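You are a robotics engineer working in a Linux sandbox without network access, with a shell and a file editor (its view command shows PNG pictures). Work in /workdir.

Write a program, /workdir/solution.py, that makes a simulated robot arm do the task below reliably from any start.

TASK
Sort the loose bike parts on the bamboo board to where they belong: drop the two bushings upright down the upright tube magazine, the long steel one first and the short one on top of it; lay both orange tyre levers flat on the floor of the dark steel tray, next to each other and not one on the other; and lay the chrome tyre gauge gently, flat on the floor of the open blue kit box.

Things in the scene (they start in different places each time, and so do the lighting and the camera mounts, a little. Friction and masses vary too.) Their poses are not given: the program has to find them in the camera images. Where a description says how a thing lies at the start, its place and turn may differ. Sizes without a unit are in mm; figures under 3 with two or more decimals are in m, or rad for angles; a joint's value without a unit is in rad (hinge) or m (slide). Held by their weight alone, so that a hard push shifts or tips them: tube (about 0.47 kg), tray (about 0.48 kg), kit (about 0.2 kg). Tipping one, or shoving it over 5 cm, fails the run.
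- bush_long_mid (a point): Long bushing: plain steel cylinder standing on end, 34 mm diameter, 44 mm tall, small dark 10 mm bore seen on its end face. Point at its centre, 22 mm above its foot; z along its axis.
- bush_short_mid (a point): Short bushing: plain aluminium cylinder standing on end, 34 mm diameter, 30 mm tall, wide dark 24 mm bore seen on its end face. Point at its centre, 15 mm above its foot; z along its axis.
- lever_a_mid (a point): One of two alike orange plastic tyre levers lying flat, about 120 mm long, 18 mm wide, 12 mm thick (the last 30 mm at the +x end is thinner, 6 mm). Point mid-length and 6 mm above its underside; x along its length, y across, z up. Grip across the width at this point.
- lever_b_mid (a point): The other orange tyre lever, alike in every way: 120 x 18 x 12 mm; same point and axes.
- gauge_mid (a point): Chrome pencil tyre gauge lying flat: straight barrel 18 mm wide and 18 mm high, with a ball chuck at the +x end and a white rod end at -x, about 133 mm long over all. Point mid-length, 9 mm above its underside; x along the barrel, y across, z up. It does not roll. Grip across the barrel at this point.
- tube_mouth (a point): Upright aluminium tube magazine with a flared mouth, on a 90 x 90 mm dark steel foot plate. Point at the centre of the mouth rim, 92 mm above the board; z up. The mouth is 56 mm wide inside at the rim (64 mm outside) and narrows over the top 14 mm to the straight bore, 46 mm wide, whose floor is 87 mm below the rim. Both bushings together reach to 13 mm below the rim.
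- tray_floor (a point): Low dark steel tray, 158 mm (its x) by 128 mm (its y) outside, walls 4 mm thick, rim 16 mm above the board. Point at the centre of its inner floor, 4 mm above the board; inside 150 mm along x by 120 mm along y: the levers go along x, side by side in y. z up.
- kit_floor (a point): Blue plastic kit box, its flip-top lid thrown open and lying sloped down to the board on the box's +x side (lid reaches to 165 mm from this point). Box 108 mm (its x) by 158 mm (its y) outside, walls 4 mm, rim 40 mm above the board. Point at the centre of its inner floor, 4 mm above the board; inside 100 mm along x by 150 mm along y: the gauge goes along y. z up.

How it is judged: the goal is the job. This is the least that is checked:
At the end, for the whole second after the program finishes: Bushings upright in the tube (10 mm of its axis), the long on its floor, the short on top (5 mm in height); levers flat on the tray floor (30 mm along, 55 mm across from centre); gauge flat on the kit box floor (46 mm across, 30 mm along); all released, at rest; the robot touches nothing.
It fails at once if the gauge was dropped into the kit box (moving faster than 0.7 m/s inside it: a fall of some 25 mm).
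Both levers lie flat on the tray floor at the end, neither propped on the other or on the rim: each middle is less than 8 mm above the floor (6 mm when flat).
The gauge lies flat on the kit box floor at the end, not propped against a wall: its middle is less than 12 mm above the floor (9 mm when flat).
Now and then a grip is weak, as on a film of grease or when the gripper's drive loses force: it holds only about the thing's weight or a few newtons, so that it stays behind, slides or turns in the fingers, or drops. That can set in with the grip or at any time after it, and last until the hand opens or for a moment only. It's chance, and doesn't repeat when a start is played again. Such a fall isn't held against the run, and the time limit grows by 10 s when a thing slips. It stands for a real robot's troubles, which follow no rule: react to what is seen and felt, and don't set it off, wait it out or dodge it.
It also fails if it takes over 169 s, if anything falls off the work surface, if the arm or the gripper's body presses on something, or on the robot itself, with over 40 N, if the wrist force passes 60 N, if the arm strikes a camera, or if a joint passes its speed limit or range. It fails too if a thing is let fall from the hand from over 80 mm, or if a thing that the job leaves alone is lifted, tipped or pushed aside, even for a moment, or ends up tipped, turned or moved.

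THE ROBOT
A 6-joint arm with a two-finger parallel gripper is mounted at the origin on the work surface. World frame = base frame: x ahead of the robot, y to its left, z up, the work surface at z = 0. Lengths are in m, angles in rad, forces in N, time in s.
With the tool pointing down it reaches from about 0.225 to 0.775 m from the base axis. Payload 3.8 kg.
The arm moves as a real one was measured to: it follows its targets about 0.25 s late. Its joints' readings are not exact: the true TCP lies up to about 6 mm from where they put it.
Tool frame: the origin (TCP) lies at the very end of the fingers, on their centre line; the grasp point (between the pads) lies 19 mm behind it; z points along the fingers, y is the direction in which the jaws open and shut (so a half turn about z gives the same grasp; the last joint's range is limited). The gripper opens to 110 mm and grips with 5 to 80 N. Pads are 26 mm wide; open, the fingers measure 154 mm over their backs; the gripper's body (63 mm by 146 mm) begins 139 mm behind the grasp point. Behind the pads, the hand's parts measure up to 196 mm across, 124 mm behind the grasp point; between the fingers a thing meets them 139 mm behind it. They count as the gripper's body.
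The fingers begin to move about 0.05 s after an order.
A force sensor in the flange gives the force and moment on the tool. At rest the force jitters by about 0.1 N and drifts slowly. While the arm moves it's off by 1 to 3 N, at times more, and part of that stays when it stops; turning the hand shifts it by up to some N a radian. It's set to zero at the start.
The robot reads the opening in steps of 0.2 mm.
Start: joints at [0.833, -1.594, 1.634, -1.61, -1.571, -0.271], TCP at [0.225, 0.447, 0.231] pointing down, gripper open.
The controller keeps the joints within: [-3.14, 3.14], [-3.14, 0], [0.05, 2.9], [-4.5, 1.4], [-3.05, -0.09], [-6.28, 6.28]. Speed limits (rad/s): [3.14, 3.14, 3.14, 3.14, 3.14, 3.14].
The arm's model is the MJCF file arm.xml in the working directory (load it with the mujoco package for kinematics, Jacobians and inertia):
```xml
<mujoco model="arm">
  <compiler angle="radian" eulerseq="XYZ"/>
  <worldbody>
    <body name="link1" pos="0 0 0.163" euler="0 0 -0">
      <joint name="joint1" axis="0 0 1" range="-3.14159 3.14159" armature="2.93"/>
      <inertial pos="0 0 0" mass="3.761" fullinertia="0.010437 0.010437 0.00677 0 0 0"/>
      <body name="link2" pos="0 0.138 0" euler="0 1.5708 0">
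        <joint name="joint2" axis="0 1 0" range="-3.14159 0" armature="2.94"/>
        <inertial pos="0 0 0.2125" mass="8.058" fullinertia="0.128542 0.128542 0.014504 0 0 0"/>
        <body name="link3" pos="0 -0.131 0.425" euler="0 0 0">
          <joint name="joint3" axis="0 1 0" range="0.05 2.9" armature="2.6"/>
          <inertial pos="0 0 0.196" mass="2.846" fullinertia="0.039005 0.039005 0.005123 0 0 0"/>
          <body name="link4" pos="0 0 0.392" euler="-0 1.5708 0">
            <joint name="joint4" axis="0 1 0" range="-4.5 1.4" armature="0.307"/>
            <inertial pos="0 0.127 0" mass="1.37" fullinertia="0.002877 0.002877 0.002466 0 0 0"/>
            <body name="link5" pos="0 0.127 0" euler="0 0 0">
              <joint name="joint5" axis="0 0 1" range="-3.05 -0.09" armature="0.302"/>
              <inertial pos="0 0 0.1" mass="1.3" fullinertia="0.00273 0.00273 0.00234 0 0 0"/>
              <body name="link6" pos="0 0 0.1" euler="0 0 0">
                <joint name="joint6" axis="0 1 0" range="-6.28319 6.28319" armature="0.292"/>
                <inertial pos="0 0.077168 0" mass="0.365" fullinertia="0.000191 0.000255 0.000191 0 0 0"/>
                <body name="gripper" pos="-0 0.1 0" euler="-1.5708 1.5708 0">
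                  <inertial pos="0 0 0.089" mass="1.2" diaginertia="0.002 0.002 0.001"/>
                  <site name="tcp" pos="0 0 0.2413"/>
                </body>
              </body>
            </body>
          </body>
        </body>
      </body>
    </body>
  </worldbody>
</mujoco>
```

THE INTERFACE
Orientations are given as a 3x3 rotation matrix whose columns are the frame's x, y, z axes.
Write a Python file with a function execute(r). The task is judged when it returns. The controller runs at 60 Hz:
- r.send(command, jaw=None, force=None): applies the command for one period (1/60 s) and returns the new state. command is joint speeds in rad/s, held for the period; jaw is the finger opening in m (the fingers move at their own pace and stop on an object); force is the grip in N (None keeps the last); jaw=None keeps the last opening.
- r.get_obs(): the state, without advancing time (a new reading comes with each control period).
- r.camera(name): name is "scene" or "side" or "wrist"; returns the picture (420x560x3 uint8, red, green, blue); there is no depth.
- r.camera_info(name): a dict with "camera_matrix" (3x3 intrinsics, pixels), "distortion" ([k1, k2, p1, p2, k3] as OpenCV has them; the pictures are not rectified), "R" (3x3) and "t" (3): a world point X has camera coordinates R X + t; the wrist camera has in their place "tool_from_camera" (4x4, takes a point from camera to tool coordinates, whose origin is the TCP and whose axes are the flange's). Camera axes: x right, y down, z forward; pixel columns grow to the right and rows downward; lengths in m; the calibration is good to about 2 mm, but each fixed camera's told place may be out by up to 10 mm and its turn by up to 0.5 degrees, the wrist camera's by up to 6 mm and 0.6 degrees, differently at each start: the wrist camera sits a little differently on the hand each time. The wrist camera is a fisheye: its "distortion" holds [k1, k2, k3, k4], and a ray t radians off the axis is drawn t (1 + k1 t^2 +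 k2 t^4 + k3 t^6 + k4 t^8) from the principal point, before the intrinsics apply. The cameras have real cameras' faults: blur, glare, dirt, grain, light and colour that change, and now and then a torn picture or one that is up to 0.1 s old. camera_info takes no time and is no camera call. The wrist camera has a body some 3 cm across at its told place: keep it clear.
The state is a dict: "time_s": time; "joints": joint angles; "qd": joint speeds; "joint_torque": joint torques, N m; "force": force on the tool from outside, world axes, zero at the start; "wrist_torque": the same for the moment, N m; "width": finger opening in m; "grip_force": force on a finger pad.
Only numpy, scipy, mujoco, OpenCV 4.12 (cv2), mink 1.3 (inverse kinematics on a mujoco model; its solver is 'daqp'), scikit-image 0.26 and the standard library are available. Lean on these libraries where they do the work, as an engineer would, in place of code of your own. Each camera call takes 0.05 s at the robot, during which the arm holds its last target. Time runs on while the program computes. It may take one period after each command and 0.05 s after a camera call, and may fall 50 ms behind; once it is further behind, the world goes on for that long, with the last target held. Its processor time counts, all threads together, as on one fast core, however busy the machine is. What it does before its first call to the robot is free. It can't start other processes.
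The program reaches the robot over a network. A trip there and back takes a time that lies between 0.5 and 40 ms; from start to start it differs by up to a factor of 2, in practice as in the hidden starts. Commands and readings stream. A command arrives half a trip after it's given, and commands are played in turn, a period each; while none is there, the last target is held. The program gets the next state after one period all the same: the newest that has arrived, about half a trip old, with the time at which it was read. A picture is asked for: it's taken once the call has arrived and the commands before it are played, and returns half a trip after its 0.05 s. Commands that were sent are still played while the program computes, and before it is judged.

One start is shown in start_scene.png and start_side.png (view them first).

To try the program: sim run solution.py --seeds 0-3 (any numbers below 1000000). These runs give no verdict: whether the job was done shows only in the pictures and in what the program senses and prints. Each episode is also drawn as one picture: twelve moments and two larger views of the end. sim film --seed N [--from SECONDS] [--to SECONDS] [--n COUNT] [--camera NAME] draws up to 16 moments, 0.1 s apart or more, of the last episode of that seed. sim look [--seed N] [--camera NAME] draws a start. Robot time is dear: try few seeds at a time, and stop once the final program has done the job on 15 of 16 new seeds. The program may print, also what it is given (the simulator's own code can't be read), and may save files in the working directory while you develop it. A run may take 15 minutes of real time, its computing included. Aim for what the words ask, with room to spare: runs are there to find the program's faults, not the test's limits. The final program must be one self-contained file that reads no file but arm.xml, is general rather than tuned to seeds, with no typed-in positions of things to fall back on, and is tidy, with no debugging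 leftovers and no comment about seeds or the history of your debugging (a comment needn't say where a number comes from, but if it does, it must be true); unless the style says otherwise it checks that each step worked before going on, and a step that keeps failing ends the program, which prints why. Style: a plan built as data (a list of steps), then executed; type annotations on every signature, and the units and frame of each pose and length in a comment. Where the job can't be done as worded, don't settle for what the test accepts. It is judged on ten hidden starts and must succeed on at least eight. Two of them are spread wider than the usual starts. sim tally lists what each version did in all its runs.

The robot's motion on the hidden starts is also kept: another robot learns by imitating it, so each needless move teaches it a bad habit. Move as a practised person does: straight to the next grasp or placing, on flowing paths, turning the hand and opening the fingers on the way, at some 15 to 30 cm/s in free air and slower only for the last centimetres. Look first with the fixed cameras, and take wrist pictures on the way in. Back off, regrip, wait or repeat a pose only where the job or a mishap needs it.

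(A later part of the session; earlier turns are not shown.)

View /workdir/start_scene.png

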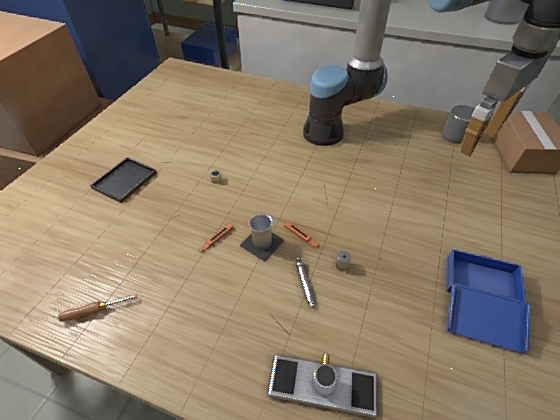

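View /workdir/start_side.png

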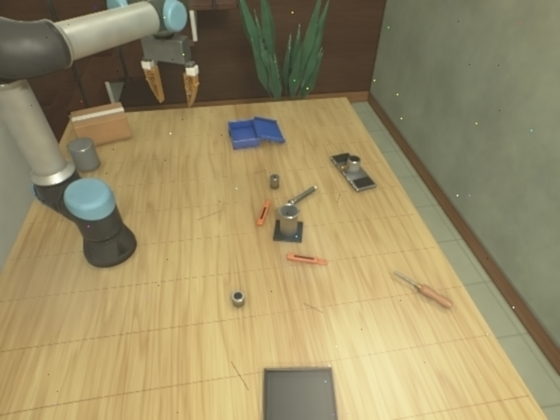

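```bash
cd /workdir; cat > dev/grips.py <<'E'
import pickle,numpy as np,sys
for s in sys.argv[1:]:
    L=pickle.load(open(f'data/r{s}.pkl','rb'))['log']
    j=np.array([l[0]==0 for l in L]+[False]);e=np.flatnonzero(np.diff(j.astype(int)));t=''
    for a,b in zip(e[::2],e[1::2]):
        if b-a<32: continue
        g=np.array([(l[1]['grip_force'],l[1]['width']*1e3) for l in L[a+28:b]])
        t+=f" | t{L[a][1]['time_s']:.0f} F{g[:,0].min():.0f} w{g[:,1].min():.1f}-{g[:,1].max():.1f}"
    print(s,t)
E
python dev/grips.py 10 1 6 7 8 12 16 19
cat > dev/plot.py <<'E'
import pickle,numpy as np,sys,cv2,mujoco
L=pickle.load(open(f'data/r{sys.argv[1]}.pkl','rb'))['log'];t0,t1=map(float,sys.argv[2:4])
m=mujoco.MjModel.from_xml_path('arm.xml');D=mujoco.MjData(m)
def fk(q): D.qpos[:]=q;mujoco.mj_kinematics(m,D);return D.site_xpos[0].copy()
t=np.array([l[1]['time_s'] for l in L]);P=np.array([fk(l[1]['joints']) for l in L])
v=np.r_[0,np.linalg.norm(P[2:]-P[:-2],axis=1)/(t[2:]-t[:-2]+1e-6),0]
im=np.full((900,1600,3),255,np.uint8)
for k,(y,lo,hi,n) in enumerate([(P[:,2],0,.2,'z'),(v,0,.4,'v'),([l[1]['force'][2] for l in L],-10,30,'fz'),([l[1]['width'] for l in L],0,.08,'w'),([l[1]['grip_force'] for l in L],0,40,'grip')]):
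    for q in range(4):cv2.line(im,(0,k*180+q*45),(1600,k*180+q*45),(220,)*3 if q else(0,0,0))
    cv2.polylines(im,[np.c_[(t-t0)/(t1-t0)*1600,k*180+180-(np.array(y)-lo)/(hi-lo)*180].astype(np.int32)],0,(200,0,0));cv2.putText(im,f'{n} {lo}..{hi}',(3,k*180+14),0,.5,0)
for x in range(int(t0),int(t1)):cv2.putText(im,str(x),(int((x-t0)/(t1-t0)*1600),895),0,.4,0)
cv2.imwrite('pics/p.png',im)
E
python dev/plot.py 6 0 23; python dev/show.py 6:7.5:15.2
```

View /workdir/pics/p.png

View /workdir/pics/w.png

```text
10  | t4 F20 w15.8-15.8 | t11 F20 w31.2-31.2 | t18 F20 w15.8-15.8 | t25 F20 w15.8-15.8 | t32 F20 w31.2-31.2
1  | t4 F20 w15.8-15.8 | t11 F20 w31.2-31.2 | t17 F20 w15.8-15.8 | t24 F20 w31.2-31.2 | t31 F20 w15.8-15.8
6  | t4 F20 w31.2-31.2 | t11 F7 w15.4-17.0 | t18 F20 w14.6-14.6 | t25 F20 w14.6-14.6 | t32 F20 w30.0-30.0
7  | t5 F20 w15.8-15.8 | t13 F20 w31.4-31.4 | t21 F20 w15.8-15.8 | t29 F20 w15.8-15.8 | t36 F20 w31.2-31.2
8  | t5 F20 w15.8-15.8 | t11 F20 w15.8-15.8 | t18 F20 w31.2-31.2 | t26 F20 w31.2-31.2 | t33 F20 w15.8-15.8
12  | t4 F20 w15.8-15.8 | t13 F9 w16.1-16.1 | t20 F20 w14.9-14.9 | t26 F20 w30.2-30.2 | t35 F20 w30.0-30.0
16  | t4 F20 w15.8-15.8 | t12 F20 w15.8-15.8 | t19 F20 w15.8-15.8 | t26 F20 w31.2-31.2 | t35 F20 w31.2-31.2
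19  | t4 F3 w15.1-17.3 | t12 F20 w30.2-30.2 | t19 F20 w14.9-14.9 | t27 F20 w30.0-30.0 | t33 F20 w15.6-15.6
```

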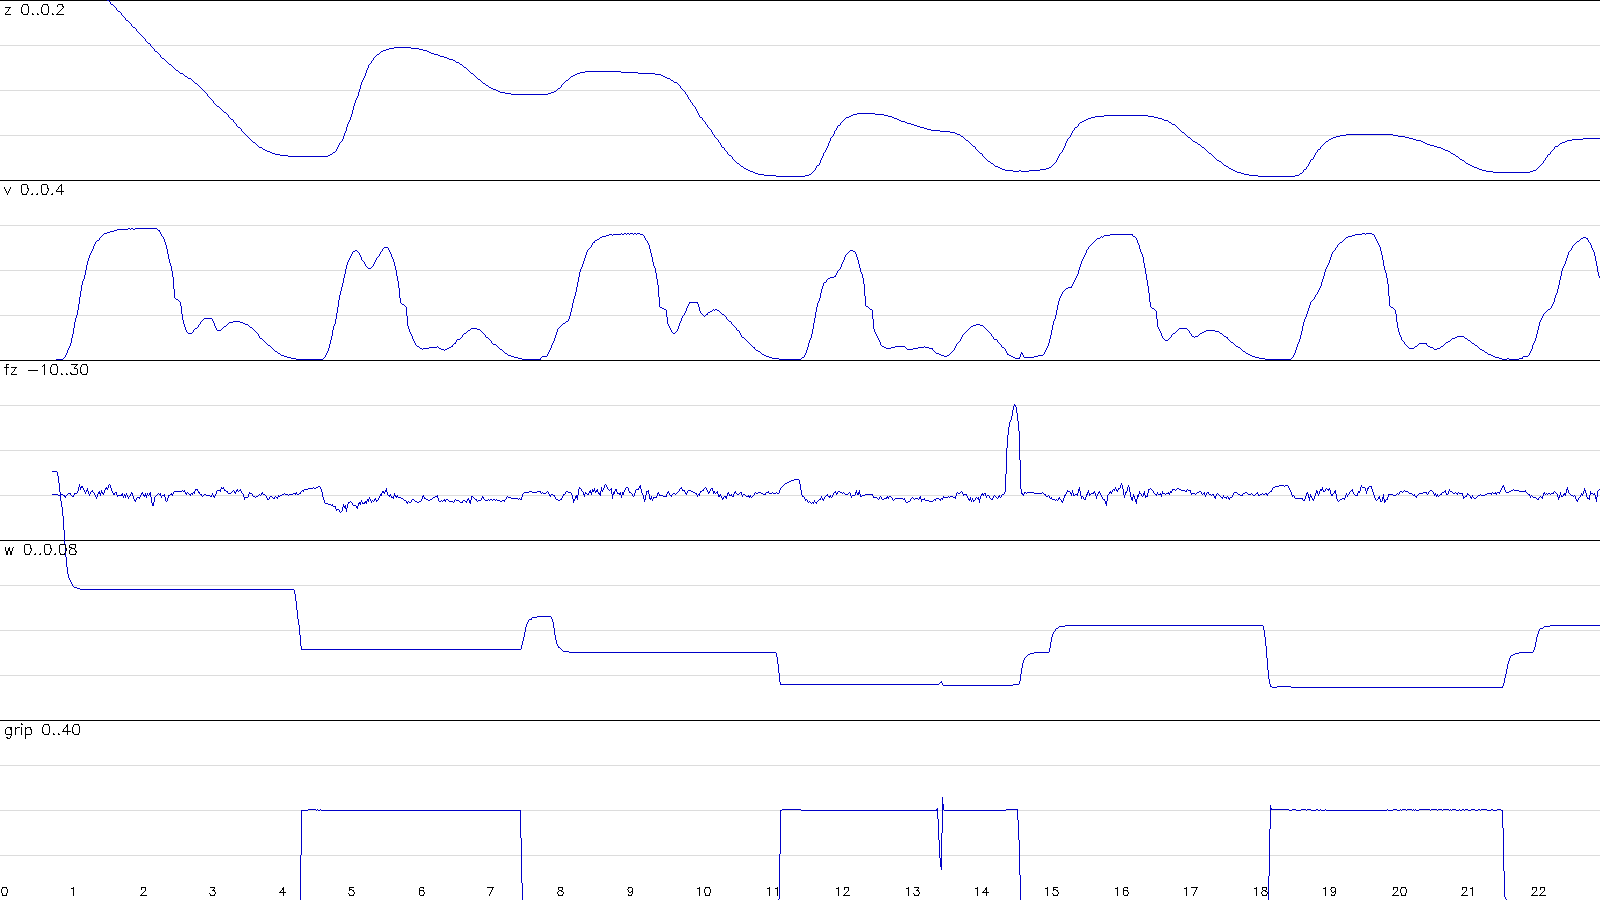

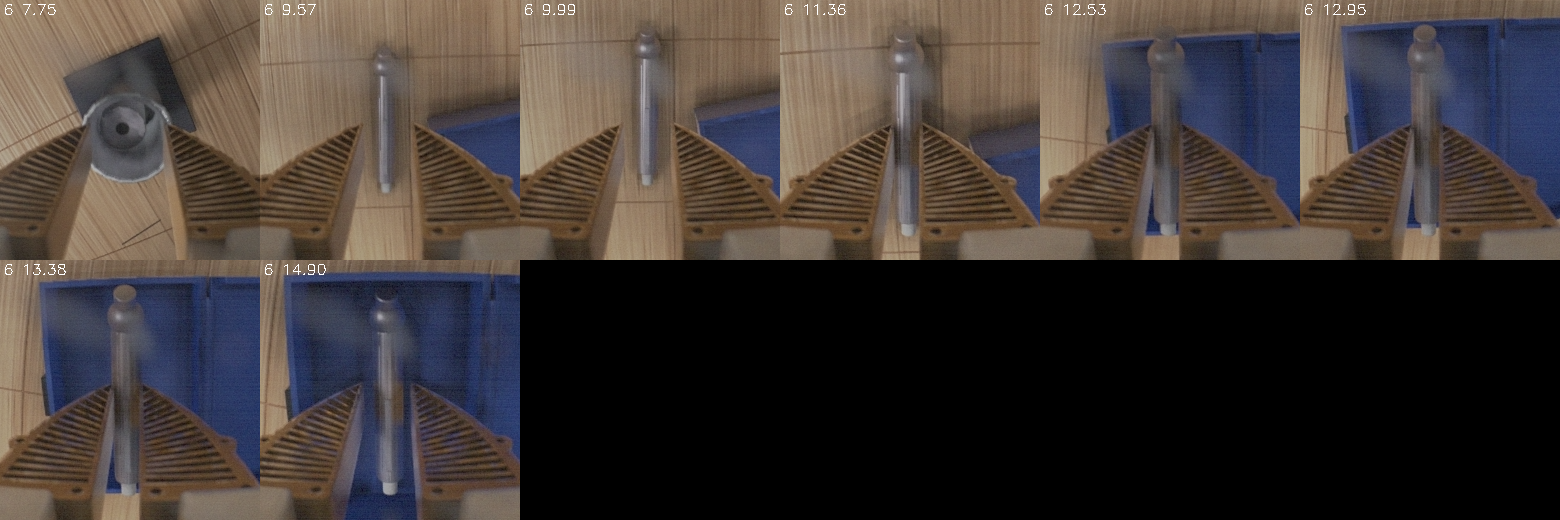

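```bash
cd /workdir; python - <<'E'
v=open('dev/vis.py').read(); m=open('dev/mot.py').read()
def rep(s,a,b):
    assert s.count(a)==1,a
    return s.replace(a,b)
v=rep(v,"from dataclasses import dataclass, field, replace","from collections import Counter\nfrom dataclasses import dataclass, replace")
v=rep(v,"Patch(rings(0.017, height), GREY, False)","Patch(rings(0.0165, height), GREY, False)")
v=rep(v,'''# A finger's profile''','''# How a part may lie after a fall, besides the way it lay at the start.
FALLEN = {shape: Shape(shape.name, (shape.size[2], 0.034, 0.034),
                       (Patch(rod(0.0165, 0.017, -shape.size[2] / 2, shape.size[2] / 2), GREY),), np.pi)
          for shape in (LONG, SHORT)}
FALLEN[LEVER] = replace(LEVER, patches=LEVER.patches[:2])
BORE = {shape: replace(shape, patches=shape.patches[2:]) for shape in (LONG, SHORT)}

# A finger's profile''')
v=rep(v,'''

def sample(''','''
    def recolour(self, kit: Pose) -> None:
        """Turn the kit box's blue to a warm colour, so that metal stands out on it as it does on wood."""
        corners = self.project(moved(frame(kit), np.vstack([patch.points for patch in KIT.patches])))
        region = cv2.fillConvexPoly(np.zeros_like(self.free), cv2.convexHull(corners.astype(np.int32)), 1)
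        blue = (region > 0) & (self.picture[..., 2] > self.picture[..., 0])
        self.picture[blue] = self.picture[blue][:, ::-1]


def sample(''')
v=v[:v.index('CELL = 0.004')]+'''CELL = 0.004            # m per cell of a top view of the board
BOARD = np.mgrid[0.08:0.92:CELL, -0.84:0.84:CELL, 0:1][..., 0].transpose(1, 2, 0)  # m, world: those cells
REACH = (0.20, 0.80)    # m from the base axis within which things are looked for


@dataclass(frozen=True)
class Find:
    score: float
    shape: Shape
    pose: Pose          # agreed between the views
    poses: Array        # as each view has it


class Survey:
    """Finds things anywhere within reach in one or more views."""

    def __init__(self, views: Sequence[View]) -> None:
        self.views = views
        self.quorum = min(len(views), 1.3)  # a thing seen in fewer views than this loses score
        self.excess = []                    # per view: each pixel's log colour less the board's around it
        self.maps = []                      # per view: px of each cell, and px per m of height
        for view in views:
            board = cv2.resize(cv2.medianBlur(view.picture[2::4, 2::4].astype(np.uint8), 41), view.free.shape[::-1])
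            self.excess.append(np.log((view.picture + 12) / (board + np.float32(12))))
            ground = view.project(BOARD)
            self.maps.append((ground, (view.project(BOARD + (0, 0, 0.04)) - ground) / 0.04))

    def evidence(self, contrast: tuple, height: float) -> Array:
        """For each cell, how much what is seen `height` m above it has a contrast to the board."""
        total, seen = 0.0, 0.0
        for view, excess, (ground, rise) in zip(self.views, self.excess, self.maps):
            likeness = np.tanh(excess @ np.float32(contrast[:3]) + 0.5 * contrast[3] * np.abs(excess[..., 1]))
            total += sample(likeness * view.free, ground + height * rise)
            seen += sample(view.free, ground + height * rise)
        return np.float32(total / np.maximum(seen, self.quorum))

    def proposals(self, shape: Shape) -> list[tuple[float, Pose]]:
        """The strengths and poses of the blobs that best match a thing's colour and size."""
        round_top = shape is TUBE or not shape.period
        evidence = self.evidence(next(patch.contrast for patch in shape.patches if patch.contrast),
                                 shape.size[2] * (1.0 if round_top else 0.6))
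        length, width = {TUBE: (0.064, 0.064), KIT: (0.219, 0.158)}.get(shape, shape.size[:2])
        offset = (length - shape.size[0]) / 2 if shape is KIT else 0.0  # m, from the origin to the blob's middle
        half = int(np.hypot(length, width) / 2 / CELL) + 5
        x, y = np.mgrid[-half:half + 1, -half:half + 1] * CELL
        yaws = np.arange(1 if round_top else 12) * np.pi / 12
        responses = []
        for c, s in zip(np.cos(yaws), np.sin(yaws)):
            beyond = (np.hypot(x, y) - width / 2 if round_top else
                      np.maximum(np.abs(c * x + s * y) - length / 2, np.abs(c * y - s * x) - width / 2))
            inside, around = beyond < 0, (beyond > 0.004) & (beyond < 0.018)
            responses.append(cv2.filter2D(evidence, -1, np.float32(inside / inside.sum() - around / around.sum())))
        radius = np.hypot(BOARD[..., 0], BOARD[..., 1])
        strength = np.max(responses, axis=0) * ((radius > REACH[0]) & (radius < REACH[1] + offset))
        blobs = []
        for _ in range(1 if shape is KIT else 5):
            i, j = np.unravel_index(strength.argmax(), strength.shape)
            yaw = yaws[np.argmax([response[i, j] for response in responses])]
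            for heading in (yaw, yaw + np.pi) if shape.period > np.pi else (yaw,):
                blobs.append((strength[i, j], compose(np.append(BOARD[i, j], heading), np.array([-offset, 0, 0, 0]))))
            cv2.circle(strength, (int(j), int(i)), int(max(0.03, 0.4 * length) / CELL), -1.0, -1)
        return blobs

    def assess(self, shape: Shape, guess: Pose) -> Find:
        """Fit a thing near a guess in each view separately, since the cameras' errors differ."""
        turns = np.arange(6) * np.pi / 12 if shape is TUBE else (-0.12, 0, 0.12) if shape.period else (0,)
        fits = [search(view, shape, guess, 0.015, turns) for view in self.views]
        shown = [sample(view.free, outline(view, shape, guess, 12).pixels[None]).mean() for view in self.views]
        scores = np.array([max(score, 1e-3) for score, _ in fits])
        poses = np.array([pose for _, pose in fits])
        pose = np.average(poses, axis=0, weights=scores ** 2)
        if shape is TUBE:
            pose[3] = poses[scores.argmax(), 3]
        score = scores.sum() / max(np.minimum(np.divide(shown, 0.75), 1).sum(), self.quorum)
        return Find(min(score, scores.max()), shape, pose, poses)

    def find(self, shape: Shape) -> Find:
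        """The best match by outline and by colour."""
        finds = [(strength, self.assess(shape, guess)) for strength, guess in self.proposals(shape)]
        return max(finds, key=lambda pair: 0.5 * pair[0] + pair[1].score)[1]

    def cover(self, find: Find) -> None:
        """Mask a thing, so that it is not taken for another."""
        for view, pose in zip(self.views, find.poses):
            view.hide_thing(find.shape, pose, 1)

    def clutter(self) -> Array:
        """Points (m, world) at a guessed height over whatever is neither board nor masked."""
        odd = np.maximum(self.evidence(GREY, 0.01), self.evidence(ORANGE, 0.01)) > 0.5
        return BOARD[odd] + (0, 0, 0.03)
'''
v=rep(v,'''def box(x0: float, x1: float, width: float, z0: float, z1: float) -> Array:
''','''def compose(base: Pose, local: Pose) -> Pose:
    """The world pose of a pose given in the frame of `base`."""
    return np.append(moved(frame(base), local[:3]), base[3] + local[3])


def relative(base: Pose, pose: Pose) -> Pose:
    """A world pose in the frame of `base`."""
    return np.append(moved(np.linalg.inv(frame(base)), pose[:3]), pose[3] - base[3])


def box(x0: float, x1: float, width: float, z0: float, z1: float) -> Array:
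    """Corners of a box centred in y."""
''')
m=m[:m.index('# ----------------------------------------------------------------------------------------------- job')]
m=rep(m,"UP = np.array(","GRIP = 20.0         # N\nUP = np.array(")
m=rep(m,"duration=0.35 + drop / 0.10)","duration=0.3 + drop / speed)")
m=rep(m,"def lower(self, height: float) -> bool:","def lower(self, height: float, speed: float = 0.12) -> bool:")
m=rep(m,"self.end_time() - 0.35, 0.6)","self.end_time() - 0.33, 0.55)")
m=rep(m,"self.end_time() + 0.22","self.end_time() + 0.2")
m=rep(m,'''    return RAMP + max(np.linalg.norm(change[:3]) / SPEED, abs(change[3]) / TURN_SPEED, abs(change[4]) * 2 / TURN_SPEED, 0.1)''','''    turn = max(abs(change[3]), 2 * abs(change[4]))
    return RAMP + max(np.linalg.norm(change[:3]) / SPEED, turn / TURN_SPEED, 0.1)''')
m=rep(m,'''    def hand(self) -> Array:
''','''    def hand(self) -> Array:
        """The hand pose as the joints read."""
''')
m=rep(m,'''    def wrist_view(''','''    def grip(self, width: float) -> None:
        """Close on a part `width` m wide, and from then on watch that it stays."""
        self.jaw, self.force = 0.0, GRIP
        until = self.clock + 1.0
        self.run(self.clock + 0.2)
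        while self.clock < until and self.states[-4]["width"] - self.state["width"] > 0.0003:
            self.tick()
        if not -0.006 < self.state["width"] - width < 0.003:     # the soft fingers give a little
            raise Failure(f"the fingers closed to {self.state['width'] * 1e3:.0f} mm")
        self.least_width = width - 0.009

    def release(self) -> None:
        self.least_width, self.jaw, self.force = 0.0, self.state["width"] + 0.014, GRIP
        self.run(self.clock + 0.1)

    def wrist_view(''')
m=m[:m.index('    def fixed_view')]+'''    def fixed_views(self) -> list[View]:
        """Pictures from both fixed cameras, with the arm masked."""
        tool = self.tool()
        spine = np.vstack([self.measured.data.xpos, moved(tool, np.array([[0, 0, -0.14], [0, 0, -0.04]]))])
        views = []
        for name in ("scene", "side"):
            info = self.robot.camera_info(name)
            views.append(View(self.robot.camera(name), info, np.column_stack([info["R"], info["t"]])))
            for ends in itertools.pairwise(spine):
                views[-1].hide(np.vstack([end + box(-0.055, 0.055, 0.11, -0.05, 0.05) for end in ends]), 1)
        return views

    def calibrate(self) -> None:
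        """Correct the wrist camera's mount from where the open fingers show in its pictures."""
        width, told = self.state["width"], self.wrist_info["tool_from_camera"]
        tips = [Patch(finger(side, width, FINGER[:4]), AMBER) for side in (-1, 1)]
        roots = [Patch(finger(side, width, FINGER[3:], 0.006), None) for side in (-1, 1)]
        fingers = Shape("fingers", (0, 0, 0), (*tips, *roots), 0.0)
        shifts: list[Pose] = []     # of the fingers from where they should be, tool frame
        for _ in range(6):
            view = View(self.robot.camera("wrist"), self.wrist_info, np.linalg.inv(told))
            score, shift = refine(view, fingers, search(view, fingers, np.zeros(4), 0.009, (0,))[1], 0.003)
            if score < 0.25:
                continue
            alike = [other for other in shifts if np.linalg.norm(other - shift) < 0.002]
            if alike:
                self.mount = frame(-(shift + alike[0]) / 2) @ told
                return
            shifts.append(shift)
        raise Failure("the wrist camera does not show the fingers")


'''
j='''# ----------------------------------------------------------------------------------------------- job

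FLOOR = 0.004       # m above the board: the floors of the tray and the kit box
WALL = 0.004        # m, the thickness of their walls
BED = {LONG: 0.005, SHORT: 0.049}   # m above the board: where each bushing's foot rests in the tube
SEEN = 0.4          # least outline score of a thing in a wrist picture
LEAN = np.pi / 4    # rad: the hand leans this far one way, then the other, to stand a bushing up
LOOKOUT = 0.17      # m above the board: the TCP's height while looking for a lost thing
TRIES = 6           # mishaps with one part after which the program ends


@dataclass(eq=False)
class Thing:
    kind: Shape             # as it lay at the start
    shape: Shape            # as it lies now
    pose: Pose              # world, with z counted from the board
    sighted: bool = False   # the wrist camera has measured the pose

    @property
    def toppled(self) -> bool:
        return self.kind in BED and self.shape is not self.kind

    def points(self) -> Array:
        """Points (m, world) spread over and through the thing."""
        shares = np.linspace(0, 0.5, 7)[:, None, None, None]
        solids = [patch.points[::2 if len(patch.points) > 16 else 1] for patch in self.shape.patches if patch.solid]
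        return moved(frame(self.pose), np.vstack([(p + shares * (p[:, None] - p)).reshape(-1, 3) for p in solids]))

    def grip_point(self) -> Array:
        """Where the TCP goes (m, world): a bushing is held by its top, a lever nearer its heavy end."""
        along = -0.005 if self.kind is LEVER else 0.0
        return moved(frame(self.pose), np.array([along, 0, {LONG: 0.026, SHORT: 0.014}.get(self.shape, 0.0035)]))

    def encloses(self, points: Array) -> bool:
        """Whether world points (m) all lie over the inner floor of this tray or box."""
        local = moved(np.linalg.inv(frame(self.pose)), points)[..., :2]
        return bool((np.abs(local) < np.divide(self.shape.size[:2], 2) - WALL + 0.001).all())


@dataclass(frozen=True)
class Step:
    action: Callable[["Job", "Step"], Optional[list["Step"]]]   # may return steps to be done next
    part: Thing
    home: Thing
    across: float = 0.0     # m along the home's y: where in it the part goes

    def then(self, *actions: Callable) -> list["Step"]:
        return [replace(self, action=action) for action in actions]


def clearance(hand: Array, opening: float, obstacles: Array) -> float:
    """The least gap (m) between the open hand, with its camera, and obstacle points (m, world)."""
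    x, y, z = moved(np.linalg.inv(tool_frame(hand)), obstacles).T
    fingers = np.max([np.abs(x) - PAD / 2, np.abs(y) - opening / 2 - np.interp(-z, *FINGER.T), 2 * z], axis=0)
    body = np.max([np.abs(x) - 0.1, np.abs(y) - 0.1, z + 0.12], axis=0)
    return float(np.minimum(fingers, body).min())


class Job:
    """What is known of the scene, and the actions that steps are made of."""

    def __init__(self, arm: Arm) -> None:
        self.arm = arm
        self.things: list[Thing] = []
        self.clutter = np.empty((0, 3))     # m, world: points on things that the job leaves alone
        self.levels = [0.0, 0.0]            # m: readings of the board's height as the joints reckon it
        self.held = np.zeros(4)             # Pose of the held part relative to the hand's x, y, z and yaw

    @property
    def board(self) -> Pose:
        """What to add to a thing's pose to have it as the joints reckon it."""
        return np.array([0, 0, np.clip(np.median(self.levels), -0.006, 0.006), 0])

    def obstacles(self, *ignored: Thing) -> Array:
        return np.vstack([self.clutter] + [thing.points() for thing in self.things if thing not in ignored])

    # Planning

    def survey(self) -> None:
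        """Find everything with the fixed cameras, the most distinct things first."""
        for _ in range(4):
            survey = Survey(self.arm.fixed_views())
            finds = []
            for shape in (KIT, TRAY, TUBE, LEVER, LEVER, SHORT, LONG, GAUGE):
                finds.append(survey.find(shape))
                survey.cover(finds[-1])
            worst = min(finds, key=lambda find: find.score)
            if worst.score > 0.25:
                self.things = [Thing(find.shape, find.shape, find.pose) for find in finds]
                clutter = survey.clutter()
                self.clutter = clutter[cKDTree(self.obstacles()[:, :2]).query(clutter[:, :2])[0] > 0.018]
                return
        raise Failure(f"the fixed cameras do not show the {worst.shape.name}")

    def plan(self) -> list[Step]:
        """A pick, a placing and a check for each part, in the order that makes the shortest path."""
        kit, tray, tube, lever_a, lever_b, short, long, gauge = self.things
        homes = {long: tube, short: tube, lever_a: tray, lever_b: tray, gauge: kit}
        right, left = sorted((lever_a, lever_b), key=lambda lever: relative(tray.pose, lever.pose)[1])
        across = {right: -0.022, left: 0.022}

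        def length(order: Sequence[Thing]) -> float:
            stops = [self.arm.planned()[:2]] + [thing.pose[:2] for part in order for thing in (part, homes[part])]
            return np.linalg.norm(np.diff(stops, axis=0), axis=1).sum()

        orders = [order for order in itertools.permutations(homes) if order.index(long) < order.index(short)]
        return [Step(action, part, homes[part], across.get(part, 0.0))
                for part in min(orders, key=length) for action in (Job.pick, Job.place, Job.check)]

    def nearest_yaw(self, yaw: float, place: Array) -> float:
        """The hand yaw at a world place, equal to `yaw` up to half turns, with least turning that joint 6 allows."""
        now = self.arm.planned()[3]
        yaw = now + wrap(yaw - now, np.pi)
        twist = np.arctan2(place[1], place[0]) - np.pi - yaw
        return yaw + np.pi * np.sign(twist) * (abs(twist) > 4.8)

    def choose_grasp(self, part: Thing) -> tuple[float, float]:
        """The hand yaw and jaw opening (m) that keep clear of the part's neighbours with least turning."""
        obstacles, now = self.obstacles(part), self.arm.planned()[3]
        obstacles = obstacles[np.argsort(np.linalg.norm(obstacles[:, :2] - part.pose[:2], axis=1))[:4000]]
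        options = []
        for heading in [part.pose[3]] if part.shape.period else now + np.arange(-6, 6) * np.pi / 12:
            yaw = self.nearest_yaw(heading, part.pose)
            for gap in (0.012, 0.008, 0.005):   # m between each finger and the part
                opening = part.shape.size[1] + 2 * gap
                room = clearance(np.append(part.grip_point(), (yaw, 0)), opening, obstacles)
                options.append((min(room, 1.5 * gap) - 0.004 * abs(yaw - now), yaw, opening))
        return max(options)[1:]

    def leaning_grasp(self, part: Thing) -> Optional[Array]:
        """A hand pose that takes a toppled bushing from over one of its ends, if one is free and in reach."""
        yaw = self.nearest_yaw(part.pose[3], part.pose)
        hands = [np.append(part.pose[:3] + (0, 0, 0.013), (yaw, tilt)) for tilt in (-LEAN, LEAN)]
        for hand in hands:
            wrist = np.hypot(*moved(tool_frame(hand), np.array([0, 0, -0.34]))[:2])
            if 0.3 < wrist < 0.72 and clearance(hand, 0.06, self.obstacles(part)) > 0.015:
                return hand
        return None

    def free_spot(self, part: Thing) -> Pose:
        """The nearest open place on the board, headed across the line to the base, with room to lean the hand."""
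        spots = BOARD[::6, ::6].reshape(-1, 3)
        spots = spots[(np.abs(np.hypot(spots[:, 0], spots[:, 1]) - 0.45) < 0.11) & (spots[:, 0] > 0.28)]
        obstacles = self.obstacles(part)[::5]
        room = cKDTree(obstacles[:, :2]).query(spots[:, :2])[0]
        headroom = cKDTree(obstacles[obstacles[:, 2] > 0.05, :2]).query(spots[:, :2])[0]
        distance = np.linalg.norm(spots - part.pose[:3], axis=1)
        spot = spots[np.argmax(np.minimum(room, 0.12) + np.minimum(headroom, 0.32) - 0.1 * distance)]
        return np.append(spot, np.arctan2(spot[1], spot[0]) + np.pi / 2)

    # Moving and looking

    def fly(self, goal: Array, load: Optional[Thing] = None, opening: Optional[float] = None) -> None:
        """Arc to a hand pose over whatever is in the way. Returns while the last descent is under way."""
        arm = self.arm
        start, points = arm.planned(), self.obstacles(load)
        hang = -self.held[2] if load else 0.0
        line = goal[:2] - start[:2]
        length = max(np.linalg.norm(line), 1e-6)
        along = np.clip((points[:, :2] - start[:2]) @ line / length ** 2, 0, 1)
        near = np.linalg.norm(points[:, :2] - start[:2] - along[:, None] * line, axis=1) < 0.085
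        needed = np.where(near, points[:, 2], 0.02) + hang + 0.025      # m, TCP height over each point
        top = max(needed.max(), start[2], goal[2] + 0.015)
        arm.add(UP * (top - start[2]))

        close = np.linalg.norm(points[:, :2] - start[:2], axis=1) < 0.11
        clear = points[near & close, 2].max(initial=0.012) + hang
        begin = next((t for t in np.arange(arm.clock, arm.end_time(), 0.03) if arm.planned(t + 0.07)[2] > clear),
                     arm.end_time())
        sweep = arm.add((goal - start) * (1 - UP), begin)
        arrival = sweep.start + sweep.duration

        low = min(top, goal[2] + 0.05)      # m, TCP height from which the last descent begins
        passed = min(along[needed > low].max(initial=-np.inf) + 0.085 / length, 0.97)
        sink = sweep.time_at(passed)
        arm.add(UP * (low - top), sink, max(arrival - sink, travel_time(UP * (low - top))))
        arm.add(UP * (goal[2] - low), arrival - 0.2, 0.8)
        arm.run(min(begin + 0.35, arrival - 0.15))
        arm.jaw = opening or arm.jaw
        arm.run(arrival + 0.05)

    def rise(self, height: float) -> None:
        """Go straight up to at least a world height (m) and come to rest."""
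        self.arm.add(UP * max(height - self.arm.planned()[2], 0.0))
        self.arm.run(self.arm.end_time() + 0.3)

    def sight(self, view: View, thing: Thing) -> bool:
        """Update a thing's pose from a wrist picture, if it shows near where it should be."""
        shape, board = thing.shape, self.board
        turns = np.linspace(-1, 1, 5) * 0.016 / max(shape.size[:2]) if shape.period else np.zeros(1)
        if thing.kind in (LEVER, GAUGE):
            turns = np.append(turns, turns + np.pi)
        score, pose = refine(view, shape, search(view, shape, thing.pose + board, 0.03, turns)[1], 1e-5)
        if score < SEEN or shape in BORE and search(view, BORE[shape], pose, 0.0, (0,))[0] < SEEN:
            return False
        if thing.sighted and shape in (LEVER, TUBE, TRAY, KIT):     # their apparent size tells their height
            self.levels.append(refine(view, shape, pose, 0.005)[1][2] - thing.pose[2])
        if not any(other.sighted for other in self.things):         # the fixed cameras' error is largely shared
            shift = 0.7 * (pose[:2] - thing.pose[:2])
            self.clutter[:, :2] += shift
            for other in self.things:
                other.pose[:2] += shift
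        thing.pose, thing.sighted = pose - board, True
        return True

    def home_in(self, thing: Thing, aim: Callable[[], Array], tolerance: float, load: Optional[Thing] = None) -> None:
        """Bend the descent towards `aim` by wrist pictures of a thing, until two agree to `tolerance` m."""
        arm = self.arm
        previous = np.full(2, np.inf)
        for _ in range(6):
            view, hand = arm.wrist_view()
            if load:
                view.hide_thing(load.shape, compose(hand, self.held), 3)
            for twin in self.things:
                if twin.kind is thing.kind and twin is not thing and twin.sighted:
                    view.hide_thing(twin.shape, twin.pose + self.board, 2)
            if self.sight(view, thing):
                change = (aim() - arm.planned()) * (1 - UP)
                arm.add(change, duration=0.3 + 5 * np.linalg.norm(change[:2]) + abs(change[3]))
                if np.linalg.norm(thing.pose[:2] - previous) < tolerance:
                    return
                previous = thing.pose[:2]
            arm.run(arm.clock + 0.3)
        raise Failure(f"the wrist camera cannot pin down the {thing.kind.name}")

    def take(self, part: Thing) -> None:
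        """Grip the part between the fingers and measure how it sits there."""
        self.arm.grip(part.shape.size[1])
        view, hand = self.arm.wrist_view()
        self.held = relative(hand, part.pose + self.board) * (1, 0, 1, 1)
        score, pose = refine(view, part.shape, search(view, part.shape, compose(hand, self.held), 0.006, (0,))[1], 1e-5)
        if score > SEEN:
            self.held = relative(hand, pose)

    def set_down(self, part: Thing, floor: float) -> None:
        """Lower the held part onto a floor `floor` m above the board, and let go."""
        arm = self.arm
        height = self.board[2] + floor - self.held[2] - 0.0005
        if arm.lower(height) and arm.hand()[2] > height + 0.006:
            arm.force = 6.0     # it has slid or turned in the fingers: a light grip lets it settle flat
            arm.lower(height, 0.03)
        arm.release()
        part.pose = compose(arm.hand(), self.held)
        part.pose[2] = floor

    def is_home(self, step: Step) -> bool:
        """Whether a lever or the gauge has both ends over its floor, and a lever is on its own side."""
        part, home = step.part, step.home
        ends = [compose(part.pose, np.array([side * part.shape.size[0] / 2, 0, 0, 0])) for side in (-1, 1)]
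        return all(home.encloses(end[:3]) and relative(home.pose, end)[1] * step.across >= 0.01 * abs(step.across)
                   for end in ends)

    def shows_home(self, step: Step) -> bool:
        """Whether a wrist picture shows the part where it belongs: a bushing by its bore, down the tube."""
        part, view = step.part, self.arm.wrist_view()[0]
        if part.kind in BED:
            pose = np.append(step.home.pose[:2], (BED[part.kind], 0))
            bore = BORE[part.kind]
            if refine(view, bore, search(view, bore, pose + self.board, 0.006, (0,))[1], 1e-5)[0] < 0.55:
                return False
            part.shape, part.pose = part.kind, pose
            return True
        if part.kind is GAUGE:
            view.recolour(step.home.pose)
        return self.sight(view, part) and self.is_home(step)

    def spot(self, thing: Thing, views: Sequence[View], least: float, empty: Sequence[Pose] = ()) -> bool:
        """Look for a thing all over some views, except at places known to be empty, and update it if found."""
        kit, tray = self.things[:2]
        for view in views:
            if thing.kind in (LONG, SHORT, GAUGE):
                view.recolour(kit.pose)
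            for pose in empty:
                view.hide(pose[:3] + rings(0.05, 0, 0.04), 0)
        survey = Survey(views)
        for other in self.things[2:]:
            if other is not thing:
                survey.cover(survey.assess(other.shape, other.pose))
        best = survey.find(thing.kind)
        if thing.kind in FALLEN and best.score < least + 0.2:
            best = max(best, survey.find(FALLEN[thing.kind]), key=lambda find: find.score)
        if best.score < least:
            return False
        thing.shape, thing.pose, thing.sighted = best.shape, best.pose, False
        thing.pose[2] = FLOOR * any(home.encloses(best.pose[:3]) for home in (kit, tray) if home is not thing)
        return True

    def hover(self, place: Array, height: float) -> None:
        """Come to rest with the TCP `height` m over a world place, the fingers out of the camera's way."""
        self.fly(np.array([*place[:2], height, self.arm.planned()[3], 0]), opening=0.1)
        self.arm.run(self.arm.end_time() + 0.2)

    # Actions

    def pick(self, step: Step) -> None:
        arm, part = self.arm, step.part
        yaw, opening = self.choose_grasp(part)

        def aim() -> Array:
            heading = yaw + wrap(part.pose[3] - yaw, np.pi) if part.shape.period else yaw
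            return np.array([*part.grip_point()[:2], part.pose[2] + part.shape.size[2] + 0.012, heading, 0])

        self.fly(aim(), opening=opening)
        self.home_in(part, aim, 0.006)
        if arm.lower(self.board[2] + part.grip_point()[2]):
            touch = arm.hand()[2] - part.pose[2]
            if touch > part.shape.size[2] - 0.004:
                raise Failure("the fingers met something on the way down")
            if touch < 0.007:   # that was the board
                self.levels = [touch] * 5
            arm.run(arm.add(UP * 0.002, duration=0.1).start + 0.3)
        self.take(part)

    def place(self, step: Step) -> None:
        arm, part, home = self.arm, step.part, step.home
        slot = np.array([0, step.across, 0, np.pi / 2 if home.kind is KIT else 0.0])    # Pose in the home's frame
        yaw = self.nearest_yaw(compose(home.pose, slot)[3] if part.shape.period else arm.planned()[3], home.pose)

        def aim() -> Array:
            goal = compose(home.pose, slot)
            goal[2] = home.shape.size[2] + 0.010
            goal[3] = yaw + wrap(goal[3] - yaw, np.pi) if part.shape.period else yaw
            return np.append(compose(goal, -self.held * (1, 1, 1, 0)), 0)

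        self.fly(aim(), part)
        self.home_in(home, aim, 0.007 if home.kind is TRAY else 0.004, part)
        if home.kind is not TUBE:
            self.set_down(part, FLOOR)
            return
        height = self.board[2] + TUBE.size[2] + 0.002   # finger tips at the rim, the bushing well inside
        if arm.lower(height) and arm.hand()[2] > height + 0.005:
            raise Failure("it met the rim of the tube")
        arm.release()

    def check(self, step: Step) -> None:
        """Confirm the placing while the hand lifts away."""
        arm = self.arm
        arm.add(UP * (step.home.shape.size[2] + 0.03 - arm.planned()[2]))
        for wait in (0.17, 0.25, 0.3):
            arm.run(arm.clock + wait)
            if self.shows_home(step):
                return
        raise Failure(f"it does not show in its place in the {step.home.kind.name}")

    def shift(self, step: Step) -> None:
        """Lay a held, toppled bushing down in the open."""
        spot = self.free_spot(step.part)
        self.fly(np.array([*spot[:2], 0.03, self.nearest_yaw(spot[3], spot), 0]), step.part)
        self.set_down(step.part, 0.0)

    def stand(self, step: Step) -> None:
        """Take a toppled bushing with the hand leaning one way, and put it down leaning the other way."""
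        arm, part = self.arm, step.part
        grasp = self.leaning_grasp(part)

        def aim() -> Array:
            return np.array([*part.pose[:2], 0.06, grasp[3] + wrap(part.pose[3] - grasp[3], np.pi), grasp[4]])

        self.fly(aim(), opening=0.06)
        arm.run(arm.end_time())
        if arm.lower(self.board[2] + grasp[2]) and arm.hand()[2] > grasp[2] + 0.005:
            raise Failure("the fingers met something on the way down")
        arm.grip(part.shape.size[1])
        self.held = np.array([0, 0, -part.kind.size[2] / 2, 0])
        spot = self.free_spot(part)
        self.rise(0.12)
        self.fly(np.array([*spot[:2], 0.04, self.nearest_yaw(spot[3], spot), -grasp[4]]), part)
        arm.run(arm.end_time())
        self.set_down(part, 0.0)
        arm.jaw = 0.07
        arm.run(arm.clock + 0.2)

    def recover(self, step: Step) -> list[Step]:
        """See how things stand with a part, and return the steps that finish it from there."""
        arm, part, home = self.arm, step.part, step.home
        if arm.least_width and not part.toppled:    # still in the hand, so it is the home that is in doubt
            self.rise(LOOKOUT)
            self.spot(home, arm.fixed_views(), 0.4)
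            return step.then(Job.place, Job.check)
        if not arm.jaw:
            arm.release()
        where = arm.hand()
        if part.kind in BED and np.linalg.norm(where[:2] - home.pose[:2]) < 0.06:
            self.hover(home.pose, LOOKOUT)
            if self.sight(arm.wrist_view()[0], home) and self.shows_home(step):
                return []
        empty: list[Pose] = []
        for _ in range(6):
            self.hover(where, LOOKOUT)
            if self.spot(part, [arm.wrist_view()[0]], 0.5):
                where = part.pose.copy()
                arm.run(arm.clock + 0.2)
                if self.sight(arm.wrist_view()[0], part) and np.linalg.norm(part.pose[:2] - where[:2]) < 0.004:
                    break
            elif self.spot(part, arm.fixed_views(), 0.2, empty):
                where = part.pose.copy()
                empty.append(where)
        else:
            raise Failure("it is nowhere to be seen at rest within reach")
        if part.toppled and self.leaning_grasp(part) is None:
            return step.then(Job.pick, Job.shift, Job.recover)
        if part.toppled:
            return step.then(Job.stand, Job.recover)
        return [] if part.kind not in BED and self.is_home(step) else step.then(Job.pick, Job.place, Job.check)

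    def perform(self, steps: list[Step]) -> None:
        """Execute the steps in turn. When one fails, the rest for that part gives way to a recovery."""
        mishaps: Counter[Thing] = Counter()
        while steps:
            step = steps.pop(0)
            try:
                steps = (step.action(self, step) or []) + steps
            except Failure as failure:
                self.arm.brake(0.25)
                report = f"{step.action.__name__} of the {step.part.kind.name}: {failure}"
                mishaps[step.part] += 1
                if mishaps[step.part] == TRIES:
                    raise Failure(report) from failure
                print(f"Recovering from the {report}")
                steps = step.then(Job.recover) + [other for other in steps if other.part is not step.part]


def execute(r: Any) -> None:
    arm = Arm(r)
    job = Job(arm)
    try:
        arm.calibrate()
        job.survey()
        job.perform(job.plan())
        print("Done: each part was seen in its place.")
    except Failure as failure:
        print(f"Stopped: {failure}")
    arm.least_width = 0.0
    arm.run(arm.end_time() + 0.2)
'''
m=rep(m,'''        if self.state["width"] < self.least_width:
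''','''        if self.state["width"] < self.least_width:
            self.least_width = 0.0
''')
m=rep(m,'''    def hand(self) -> Array:
        """The hand pose as the joints read."""
        tool = self.tool()''','''    def hand(self, joints: Optional[Array] = None) -> Array:
        """The hand pose as the joints read."""
        tool = self.tool(joints)''')
m=rep(m,"and world_from_tool when it was taken","and the hand pose when it was taken")
m=rep(m,'''        tool = self.tool(np.array([np.interp(times[-1] - 0.05, times, track)
                                   for track in np.transpose([state["joints"] for state in recent])]))
''','''        tracks = np.transpose([state["joints"] for state in recent])
        joints = np.array([np.interp(times[-1] - 0.05, times, track) for track in tracks])
        tool = self.tool(joints)
''')
m=rep(m,"return view, tool","return view, self.hand(joints)")
m=rep(m,'if self.state["width"] < self.least_width:','if self.least_width and self.state["width"] < self.least_width:')
open('solution.py','w').write(v+m+j)
E
cat > dev/t1.py <<'E'
import sys,pickle,time,glob;sys.path.insert(0,'.')
from solution import *
for s in range(20):
    d=pickle.load(open(f'data/s{s}.pkl','rb'));ref=None
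    for k in range(3):
        vs=[View(d[c][k],d[c+'_info'],np.c_[d[c+'_info']['R'],d[c+'_info']['t']]) for c in('scene','side')]
        S=Survey(vs);txt='';P=[]
        for n,sh in enumerate((KIT,TRAY,TUBE,LEVER,LEVER,SHORT,LONG,GAUGE)):
            fs=sorted([(.5*a+(f:=S.assess(sh,g)).score,f) for a,g in S.proposals(sh)],key=lambda x:-x[0]);f=fs[0][1];S.cover(f);P.append(f.pose[:2])
            o=[a for a,g in fs if np.linalg.norm(g.pose[:2]-f.pose[:2])>.03]
            if n!=3:txt+=f' | {f.score:.2f} {fs[0][0]:.2f}/{max(o+[0]):.2f}'
        P=np.array(P);P[3:5]=P[3:5][np.argsort(P[3:5,1])]
        if ref is None: ref=P;print(s,txt,len(S.clutter()),end=' ')
        else: print(round(np.abs(P-ref).max()*1e3),end=' ')
    print()
E
OPENBLAS_NUM_THREADS=1 python dev/t1.py
cat >> dev/rec.py <<'E'
import sys as _s
_rf=refine
def refine(v,sh,g,h):
    s,p=_rf(v,sh,g,h);f=_s._getframe(1)
    if h!=0.005: print('   ',f.f_code.co_name,sh.name,len(sh.patches),round(s,2),p*1e3)
    return s,p
def _w(cls,n,fmt):
    f=getattr(cls,n)
    def g(self,*a,**k):
        r=f(self,*a,**k);arm=getattr(self,'arm',self);print(f"{arm.state['time_s']:.2f}" if hasattr(arm,'state') else '   ',n,fmt(self,a,r));return r
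    g.__name__=n;setattr(cls,n,g)
_w(Arm,'lower',lambda s,a,r:(r,round((s.hand()[2]-a[0])*1e3,1)))
_w(Survey,'find',lambda s,a,r:f'{r.shape.name} {len(r.shape.patches)} {r.score:.2f} {r.pose*1e3}')
_w(Job,'choose_grasp',lambda s,a,r:f'{a[0].kind.name} open {r[1]:.3f} level {s.board[2]*1e3:.1f}')
for _n in('spot','shows_home'):_w(Job,_n,lambda s,a,r:r)
for _n in('recover','stand','shift'):_w(Job,_n,lambda s,a,r:[x.action.__name__ for x in r or []])
E
cat > dev/inj.py <<'E'
# test harness: lets a part go once, DELAY s after it is gripped
DROPS={'long bushing':0.62,'short bushing':0.62}
_take=Job.take;_at=[1e9]
def _t(self,part):
    _take(self,part)
    if part.kind.name in DROPS:_at[0]=self.arm.state['time_s']+DROPS.pop(part.kind.name)
Job.take=_t
_send=_R.send
def _s2(s,c,jaw=None,force=None):
    o=s.r.get_obs();t=o['time_s']
    return _send(s,c,(0.06 if _at[0]<t<_at[0]+.2 else jaw),force)
_R.send=_s2
E
sed -i 's#dev/cur.py#solution.py#' dev/run.sh; sed -i 's/0.62/0.9/g' dev/inj.py; INJ=dev/inj.py dev/run.sh 16; cut -c1-150 data/out_16.txt | grep -v -E "sight (tyre|tray|kit)|take tyre" | head -120
```

```text
0  | 0.60 0.92/0.68 | 0.69 1.05/0.66 | 0.68 0.96/0.52 | 0.52 0.78/0.48 | 0.81 1.18/0.53 | 0.60 0.83/0.45 | 0.61 0.89/0.53 4056 3 2 
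1  | 0.58 0.92/0.65 | 0.62 0.93/0.44 | 0.68 1.04/0.50 | 0.67 0.96/0.54 | 0.77 1.05/0.78 | 0.70 0.96/0.47 | 0.52 0.73/0.54 4791 0 1 
2  | 0.53 0.82/0.57 | 0.65 1.00/0.39 | 0.66 0.92/0.73 | 0.65 0.95/0.55 | 0.81 1.13/0.72 | 0.60 0.92/0.50 | 0.61 0.89/0.53 6292 0 1 
3  | 0.57 0.90/0.63 | 0.52 0.87/0.40 | 0.63 0.96/0.48 | 0.59 0.84/0.49 | 0.71 1.01/0.75 | 0.70 1.02/0.47 | 0.63 0.96/0.70 6332 0 2 
4  | 0.59 0.89/0.66 | 0.68 1.01/0.50 | 0.65 0.93/0.50 | 0.64 0.89/0.42 | 0.79 1.14/0.62 | 0.63 1.00/0.64 | 0.67 0.95/0.56 5723 5 5 
5  | 0.52 0.83/0.65 | 0.65 1.02/0.42 | 0.68 0.93/0.49 | 0.72 1.04/0.55 | 0.76 1.08/0.56 | 0.76 1.10/0.55 | 0.58 0.85/0.59 1399 5 5 
6  | 0.56 0.88/0.65 | 0.68 1.04/0.40 | 0.61 0.95/0.55 | 0.68 1.03/0.59 | 0.76 1.01/0.60 | 0.71 1.02/0.63 | 0.54 0.81/0.46 2375 3 4 
7  | 0.54 0.83/0.54 | 0.66 1.01/0.50 | 0.59 0.92/0.49 | 0.55 0.84/0.57 | 0.77 1.09/0.58 | 0.76 1.12/0.61 | 0.57 0.85/0.50 3609 0 1 
8  | 0.51 0.81/0.61 | 0.60 0.96/0.51 | 0.64 0.91/0.52 | 0.63 0.93/0.49 | 0.69 0.91/0.72 | 0.69 0.94/0.41 | 0.58 0.82/0.60 7208 1 1 
9  | 0.52 0.86/0.65 | 0.66 1.03/0.51 | 0.69 1.01/0.46 | 0.63 0.87/0.52 | 0.75 1.03/0.64 | 0.78 1.11/0.66 | 0.60 0.89/0.49 5524 2 2 
10  | 0.40 0.72/0.62 | 0.64 1.01/0.41 | 0.70 0.96/0.49 | 0.55 0.80/0.40 | 0.77 1.14/0.67 | 0.67 1.00/0.57 | 0.55 0.84/0.53 3117 1 1 
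11  | 0.55 0.87/0.70 | 0.64 1.00/0.50 | 0.68 0.96/0.40 | 0.66 1.00/0.67 | 0.75 1.10/0.65 | 0.76 1.01/0.58 | 0.64 0.91/0.64 3740 1 1 
12  | 0.52 0.79/0.54 | 0.66 0.98/0.40 | 0.52 0.79/0.52 | 0.63 0.86/0.55 | 0.77 0.98/0.65 | 0.80 1.07/0.46 | 0.59 0.77/0.47 2418 7 0 
13  | 0.61 0.90/0.63 | 0.74 1.11/0.41 | 0.69 0.97/0.62 | 0.59 0.86/0.53 | 0.80 1.19/0.61 | 0.62 0.87/0.40 | 0.59 0.81/0.46 4547 2 2 
14  | 0.52 0.84/0.58 | 0.62 0.94/0.51 | 0.67 1.00/0.58 | 0.64 0.89/0.47 | 0.77 1.05/0.74 | 0.73 0.98/0.67 | 0.61 0.90/0.54 3554 2 1 
15  | 0.54 0.86/0.69 | 0.54 0.83/0.37 | 0.65 0.92/0.46 | 0.71 1.02/0.58 | 0.77 1.03/0.64 | 0.62 0.89/0.54 | 0.58 0.86/0.48 1738 0 3 
16  | 0.48 0.76/0.51 | 0.61 0.95/0.46 | 0.44 0.70/0.42 | 0.68 0.86/0.31 | 0.72 0.93/0.65 | 0.78 1.01/0.44 | 0.56 0.77/0.53 4779 0 0 
17  | 0.51 0.82/0.66 | 0.60 0.91/0.44 | 0.67 0.95/0.55 | 0.56 0.86/0.45 | 0.78 1.07/0.68 | 0.76 1.04/0.65 | 0.54 0.81/0.64 4489 2 0 
18  | 0.51 0.81/0.63 | 0.61 0.98/0.53 | 0.62 0.90/0.52 | 0.58 0.85/0.48 | 0.67 0.91/0.73 | 0.74 1.09/0.65 | 0.64 0.91/0.66 1264 3 3 
19  | 0.59 0.86/0.52 | 0.65 1.00/0.42 | 0.63 0.91/0.53 | 0.71 1.00/0.58 | 0.79 1.04/0.69 | 0.70 1.01/0.64 | 0.62 0.88/0.52 7604 2 2 
seed 16: ran (91.16 s, 1.52 s of it while the program computed)
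  peaks (forces smoothed over 0.04 s; joint_speed as a share of its limit): {'wrist_N': 35.88, 'joint_speed': 0.39}
  printed:
        calibrate fingers 4 0.92 [ 2.2  1.8 -2.3  0. ]
        calibrate fingers 4 0.93 [ 2.2  1.8 -2.4  0. ]
        find kit box 3 0.48 [ 446.  -440.2    0.   120. ]
        find tray 1 0.61 [588.   81.6   0.  141.8]
        find tube 4 0.44 [496.6 504.4   0.  261.8]
        find tyre lever 3 0.60 [ 344.4 -260.9    0.   927.2]
        find tyre lever 3 0.68 [ 506.6  -50.     0.  5356. ]
        find short bushing 3 0.72 [681.5 210.9   0.    0. ]
        find long bushing 3 0.78 [ 676.5 -250.8    0.     0. ]
        find tyre gauge 3 0.56 [ 400.   244.5    0.  3927. ]
    0.00 choose_grasp tyre gauge open 0.042 level 0.0
    3.64 lower (False, np.float64(1.1))
    Recovering from the place of the tyre gauge: it slipped out of the fingers
        find tyre gauge 3 0.56 [ 396.  237.    0. 3927.]
    5.93 spot True
    6.30 recover ['pick', 'place', 'check']
    6.30 choose_grasp tyre gauge open 0.042 level 0.0
    8.21 lower (False, np.float64(1.0))
    13.07 lower (False, np.float64(1.0))
    13.42 shows_home True
    13.42 choose_grasp tyre lever open 0.042 level 0.0
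    15.98 lower (False, np.float64(1.0))
    19.68 lower (False, np.float64(1.0))
    20.03 shows_home True
    20.03 choose_grasp tyre lever open 0.042 level -0.0
    22.57 lower (False, np.float64(1.0))
    25.55 lower (False, np.float64(0.9))
    25.89 shows_home True
    25.89 choose_grasp long bushing open 0.058 level 0.0
        sight long bushing 3 0.89 [ 668.9 -263.4   -0.     0. ]
        sight long bushing 3 0.92 [ 668.6 -263.2   -0.     0. ]
    29.02 lower (False, np.float64(1.0))
        take long bushing 3 0.92 [ 668.6 -263.4   -0.     0. ]
    Recovering from the place of the long bushing: it slipped out of the fingers
        find long bushing 3 0.86 [ 636. -120.    0.    0.]
    32.24 spot True
        sight long bushing 3 0.79 [ 637.  -119.4    0.    -0. ]
    32.52 recover ['pick', 'place', 'check']
    32.52 choose_grasp long bushing open 0.058 level 0.0
        sight long bushing 3 0.9 [ 636.1 -119.1   -0.     0. ]
        sight long bushing 3 0.91 [ 635.9 -119.4   -0.     0. ]
    34.64 lower (False, np.float64(1.0))
        take long bushing 3 0.91 [ 635.6 -119.7   -0.     0. ]
        sight tube 4 0.65 [496.6 499.8  -0.  -59.9]
        sight tube 4 0.69 [496.5 501.1  -0.  -83.6]
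    39.24 lower (False, np.float64(0.9))
        shows_home long bushing 1 0.94 [495.9 495.4   5.   -0. ]
    39.59 shows_home True
    39.59 choose_grasp short bushing open 0.058 level 0.0
        sight short bushing 3 0.93 [679.6 204.3  -0.    0. ]
        sight short bushing 3 0.93 [680.2 203.4  -0.    0. ]
    42.64 lower (False, np.float64(1.0))
        take short bushing 3 0.87 [679.6 203.   -0.    0. ]
    Recovering from the place of the short bushing: it slipped out of the fingers
        find short bushing 3 0.53 [533.  24.   0.   0.]
        find short bushing 1 0.60 [588.  392.    0.  141.8]
    45.87 spot True
        sight short bushing 1 0.62 [588.1 390.8  -0.  197.8]
    46.14 recover ['pick', 'shift', 'recover']
    46.14 choose_grasp short bushing open 0.058 level 0.0
        sight short bushing 1 0.58 [589.  390.1  -0.  190.3]
        sight short bushing 1 0.56 [589.4 390.9  -0.  174.2]
    48.18 lower (False, np.float64(1.1))
        take short bushing 1 0.34 [591.3 395.4  -0.  149.6]
    51.09 lower (True, np.float64(2.8))
    51.19 shift []
        find short bushing 3 0.43 [627. 128.   0.   0.]
        find short bushing 1 0.58 [ 628.   128.     0.  1570.8]
    52.74 spot True
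        sight short bushing 1 0.58 [ 615.2  123.9    4.  1567.3]
        find short bushing 3 0.45 [532.   9.   0.   0.]
        find short bushing 1 0.59 [ 532.    12.     0.  1690.8]
    55.26 spot True
        sight short bushing 1 0.64 [ 542.4   14.8    4.  1686.7]
        find short bushing 3 0.45 [509. 100.   0.   0.]
        find short bushing 1 0.56 [ 526.    11.     0.  1690.8]
    57.38 spot True
        sight short bushing 1 0.58 [ 526.9    8.5    4.  1746. ]
    57.72 recover ['pick', 'shift', 'recover']
    57.72 choose_grasp short bushing open 0.058 level 0.0
        sight short bushing 1 0.55 [ 526.9    8.     4.  1744.5]
        sight short bushing 1 0.52 [ 526.8    8.3    4.  1750.3]
    59.84 lower (False, np.float64(1.1))
    Recovering from the pick of the short bushing: the fingers closed to 1 mm
        find short bushing 3 0.46 [517. 100.   0.   0.]
        find short bushing 1 0.60 [ 541.    11.     0.  1690.8]
    61.88 spot True
        sight short bushing 1 0.58 [ 541.1    8.8    4.  1789.5]
    62.22 recover ['pick', 'shift', 'recover']
    62.22 choose_grasp short bushing open 0.044 level 0.0
        sight short bushing 1 0.56 [ 541.6    7.9    4.  1792.7]
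        sight short bushing 1 0.5 [ 541.3    8.2    4.  1800.1]
    64.27 lower (False, np.float64(1.1))
    Recovering from the pick of the short bushing: the fingers closed to 1 mm
        find short bushing 3 0.49 [526. 100.   0.   0.]
        find short bushing 1 0.62 [ 556.    14.     0.  1832.6]
    66.28 spot True
        sight short bushing 1 0.61 [ 555.6    9.5    4.  1847.7]
        find short bushing 3 0.53 [554.   7.   0.   0.]
        find short bushing 1 0.60 [ 532.    98.     0.  1832.6]
    67.88 spot True
        sight short bushing 1 0.47 [ 561.2  103.4    4.  1441.6]
        find short bushing 3 0.46 [556.  12.   0.   0.]
        find short bushing 1 0.71 [ 556.    12.     0.  1832.6]
    69.77 spot True
        sight short bushing 1 0.74 [ 556.    13.2    4.  1856.5]
    70.12 recover ['pick', 'shift', 'recover']
    70.12 choose_grasp short bushing open 0.058 level 0.0
        sight short bushing 1 0.6 [ 555.9    9.9    4.  1850.3]
        sight short bushing 1 0.47 [ 575.8   22.7    4.  1503.3]
        sight short bushing 1 0.48 [ 573.4   20.8    4.  1368.1]
    72.64 lower (True, np.float64(3.5))
    Recovering from the pick of the short bushing: the fingers closed to 0 mm
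        find short bushing 3 0.51 [554.   7.   0.   0.]
        find short bushing 1 0.56 [364.  171.    0.  523.6]
    74.97 spot True
        sight short bushing 1 0.5 [370.4 165.    6.  470.7]
```

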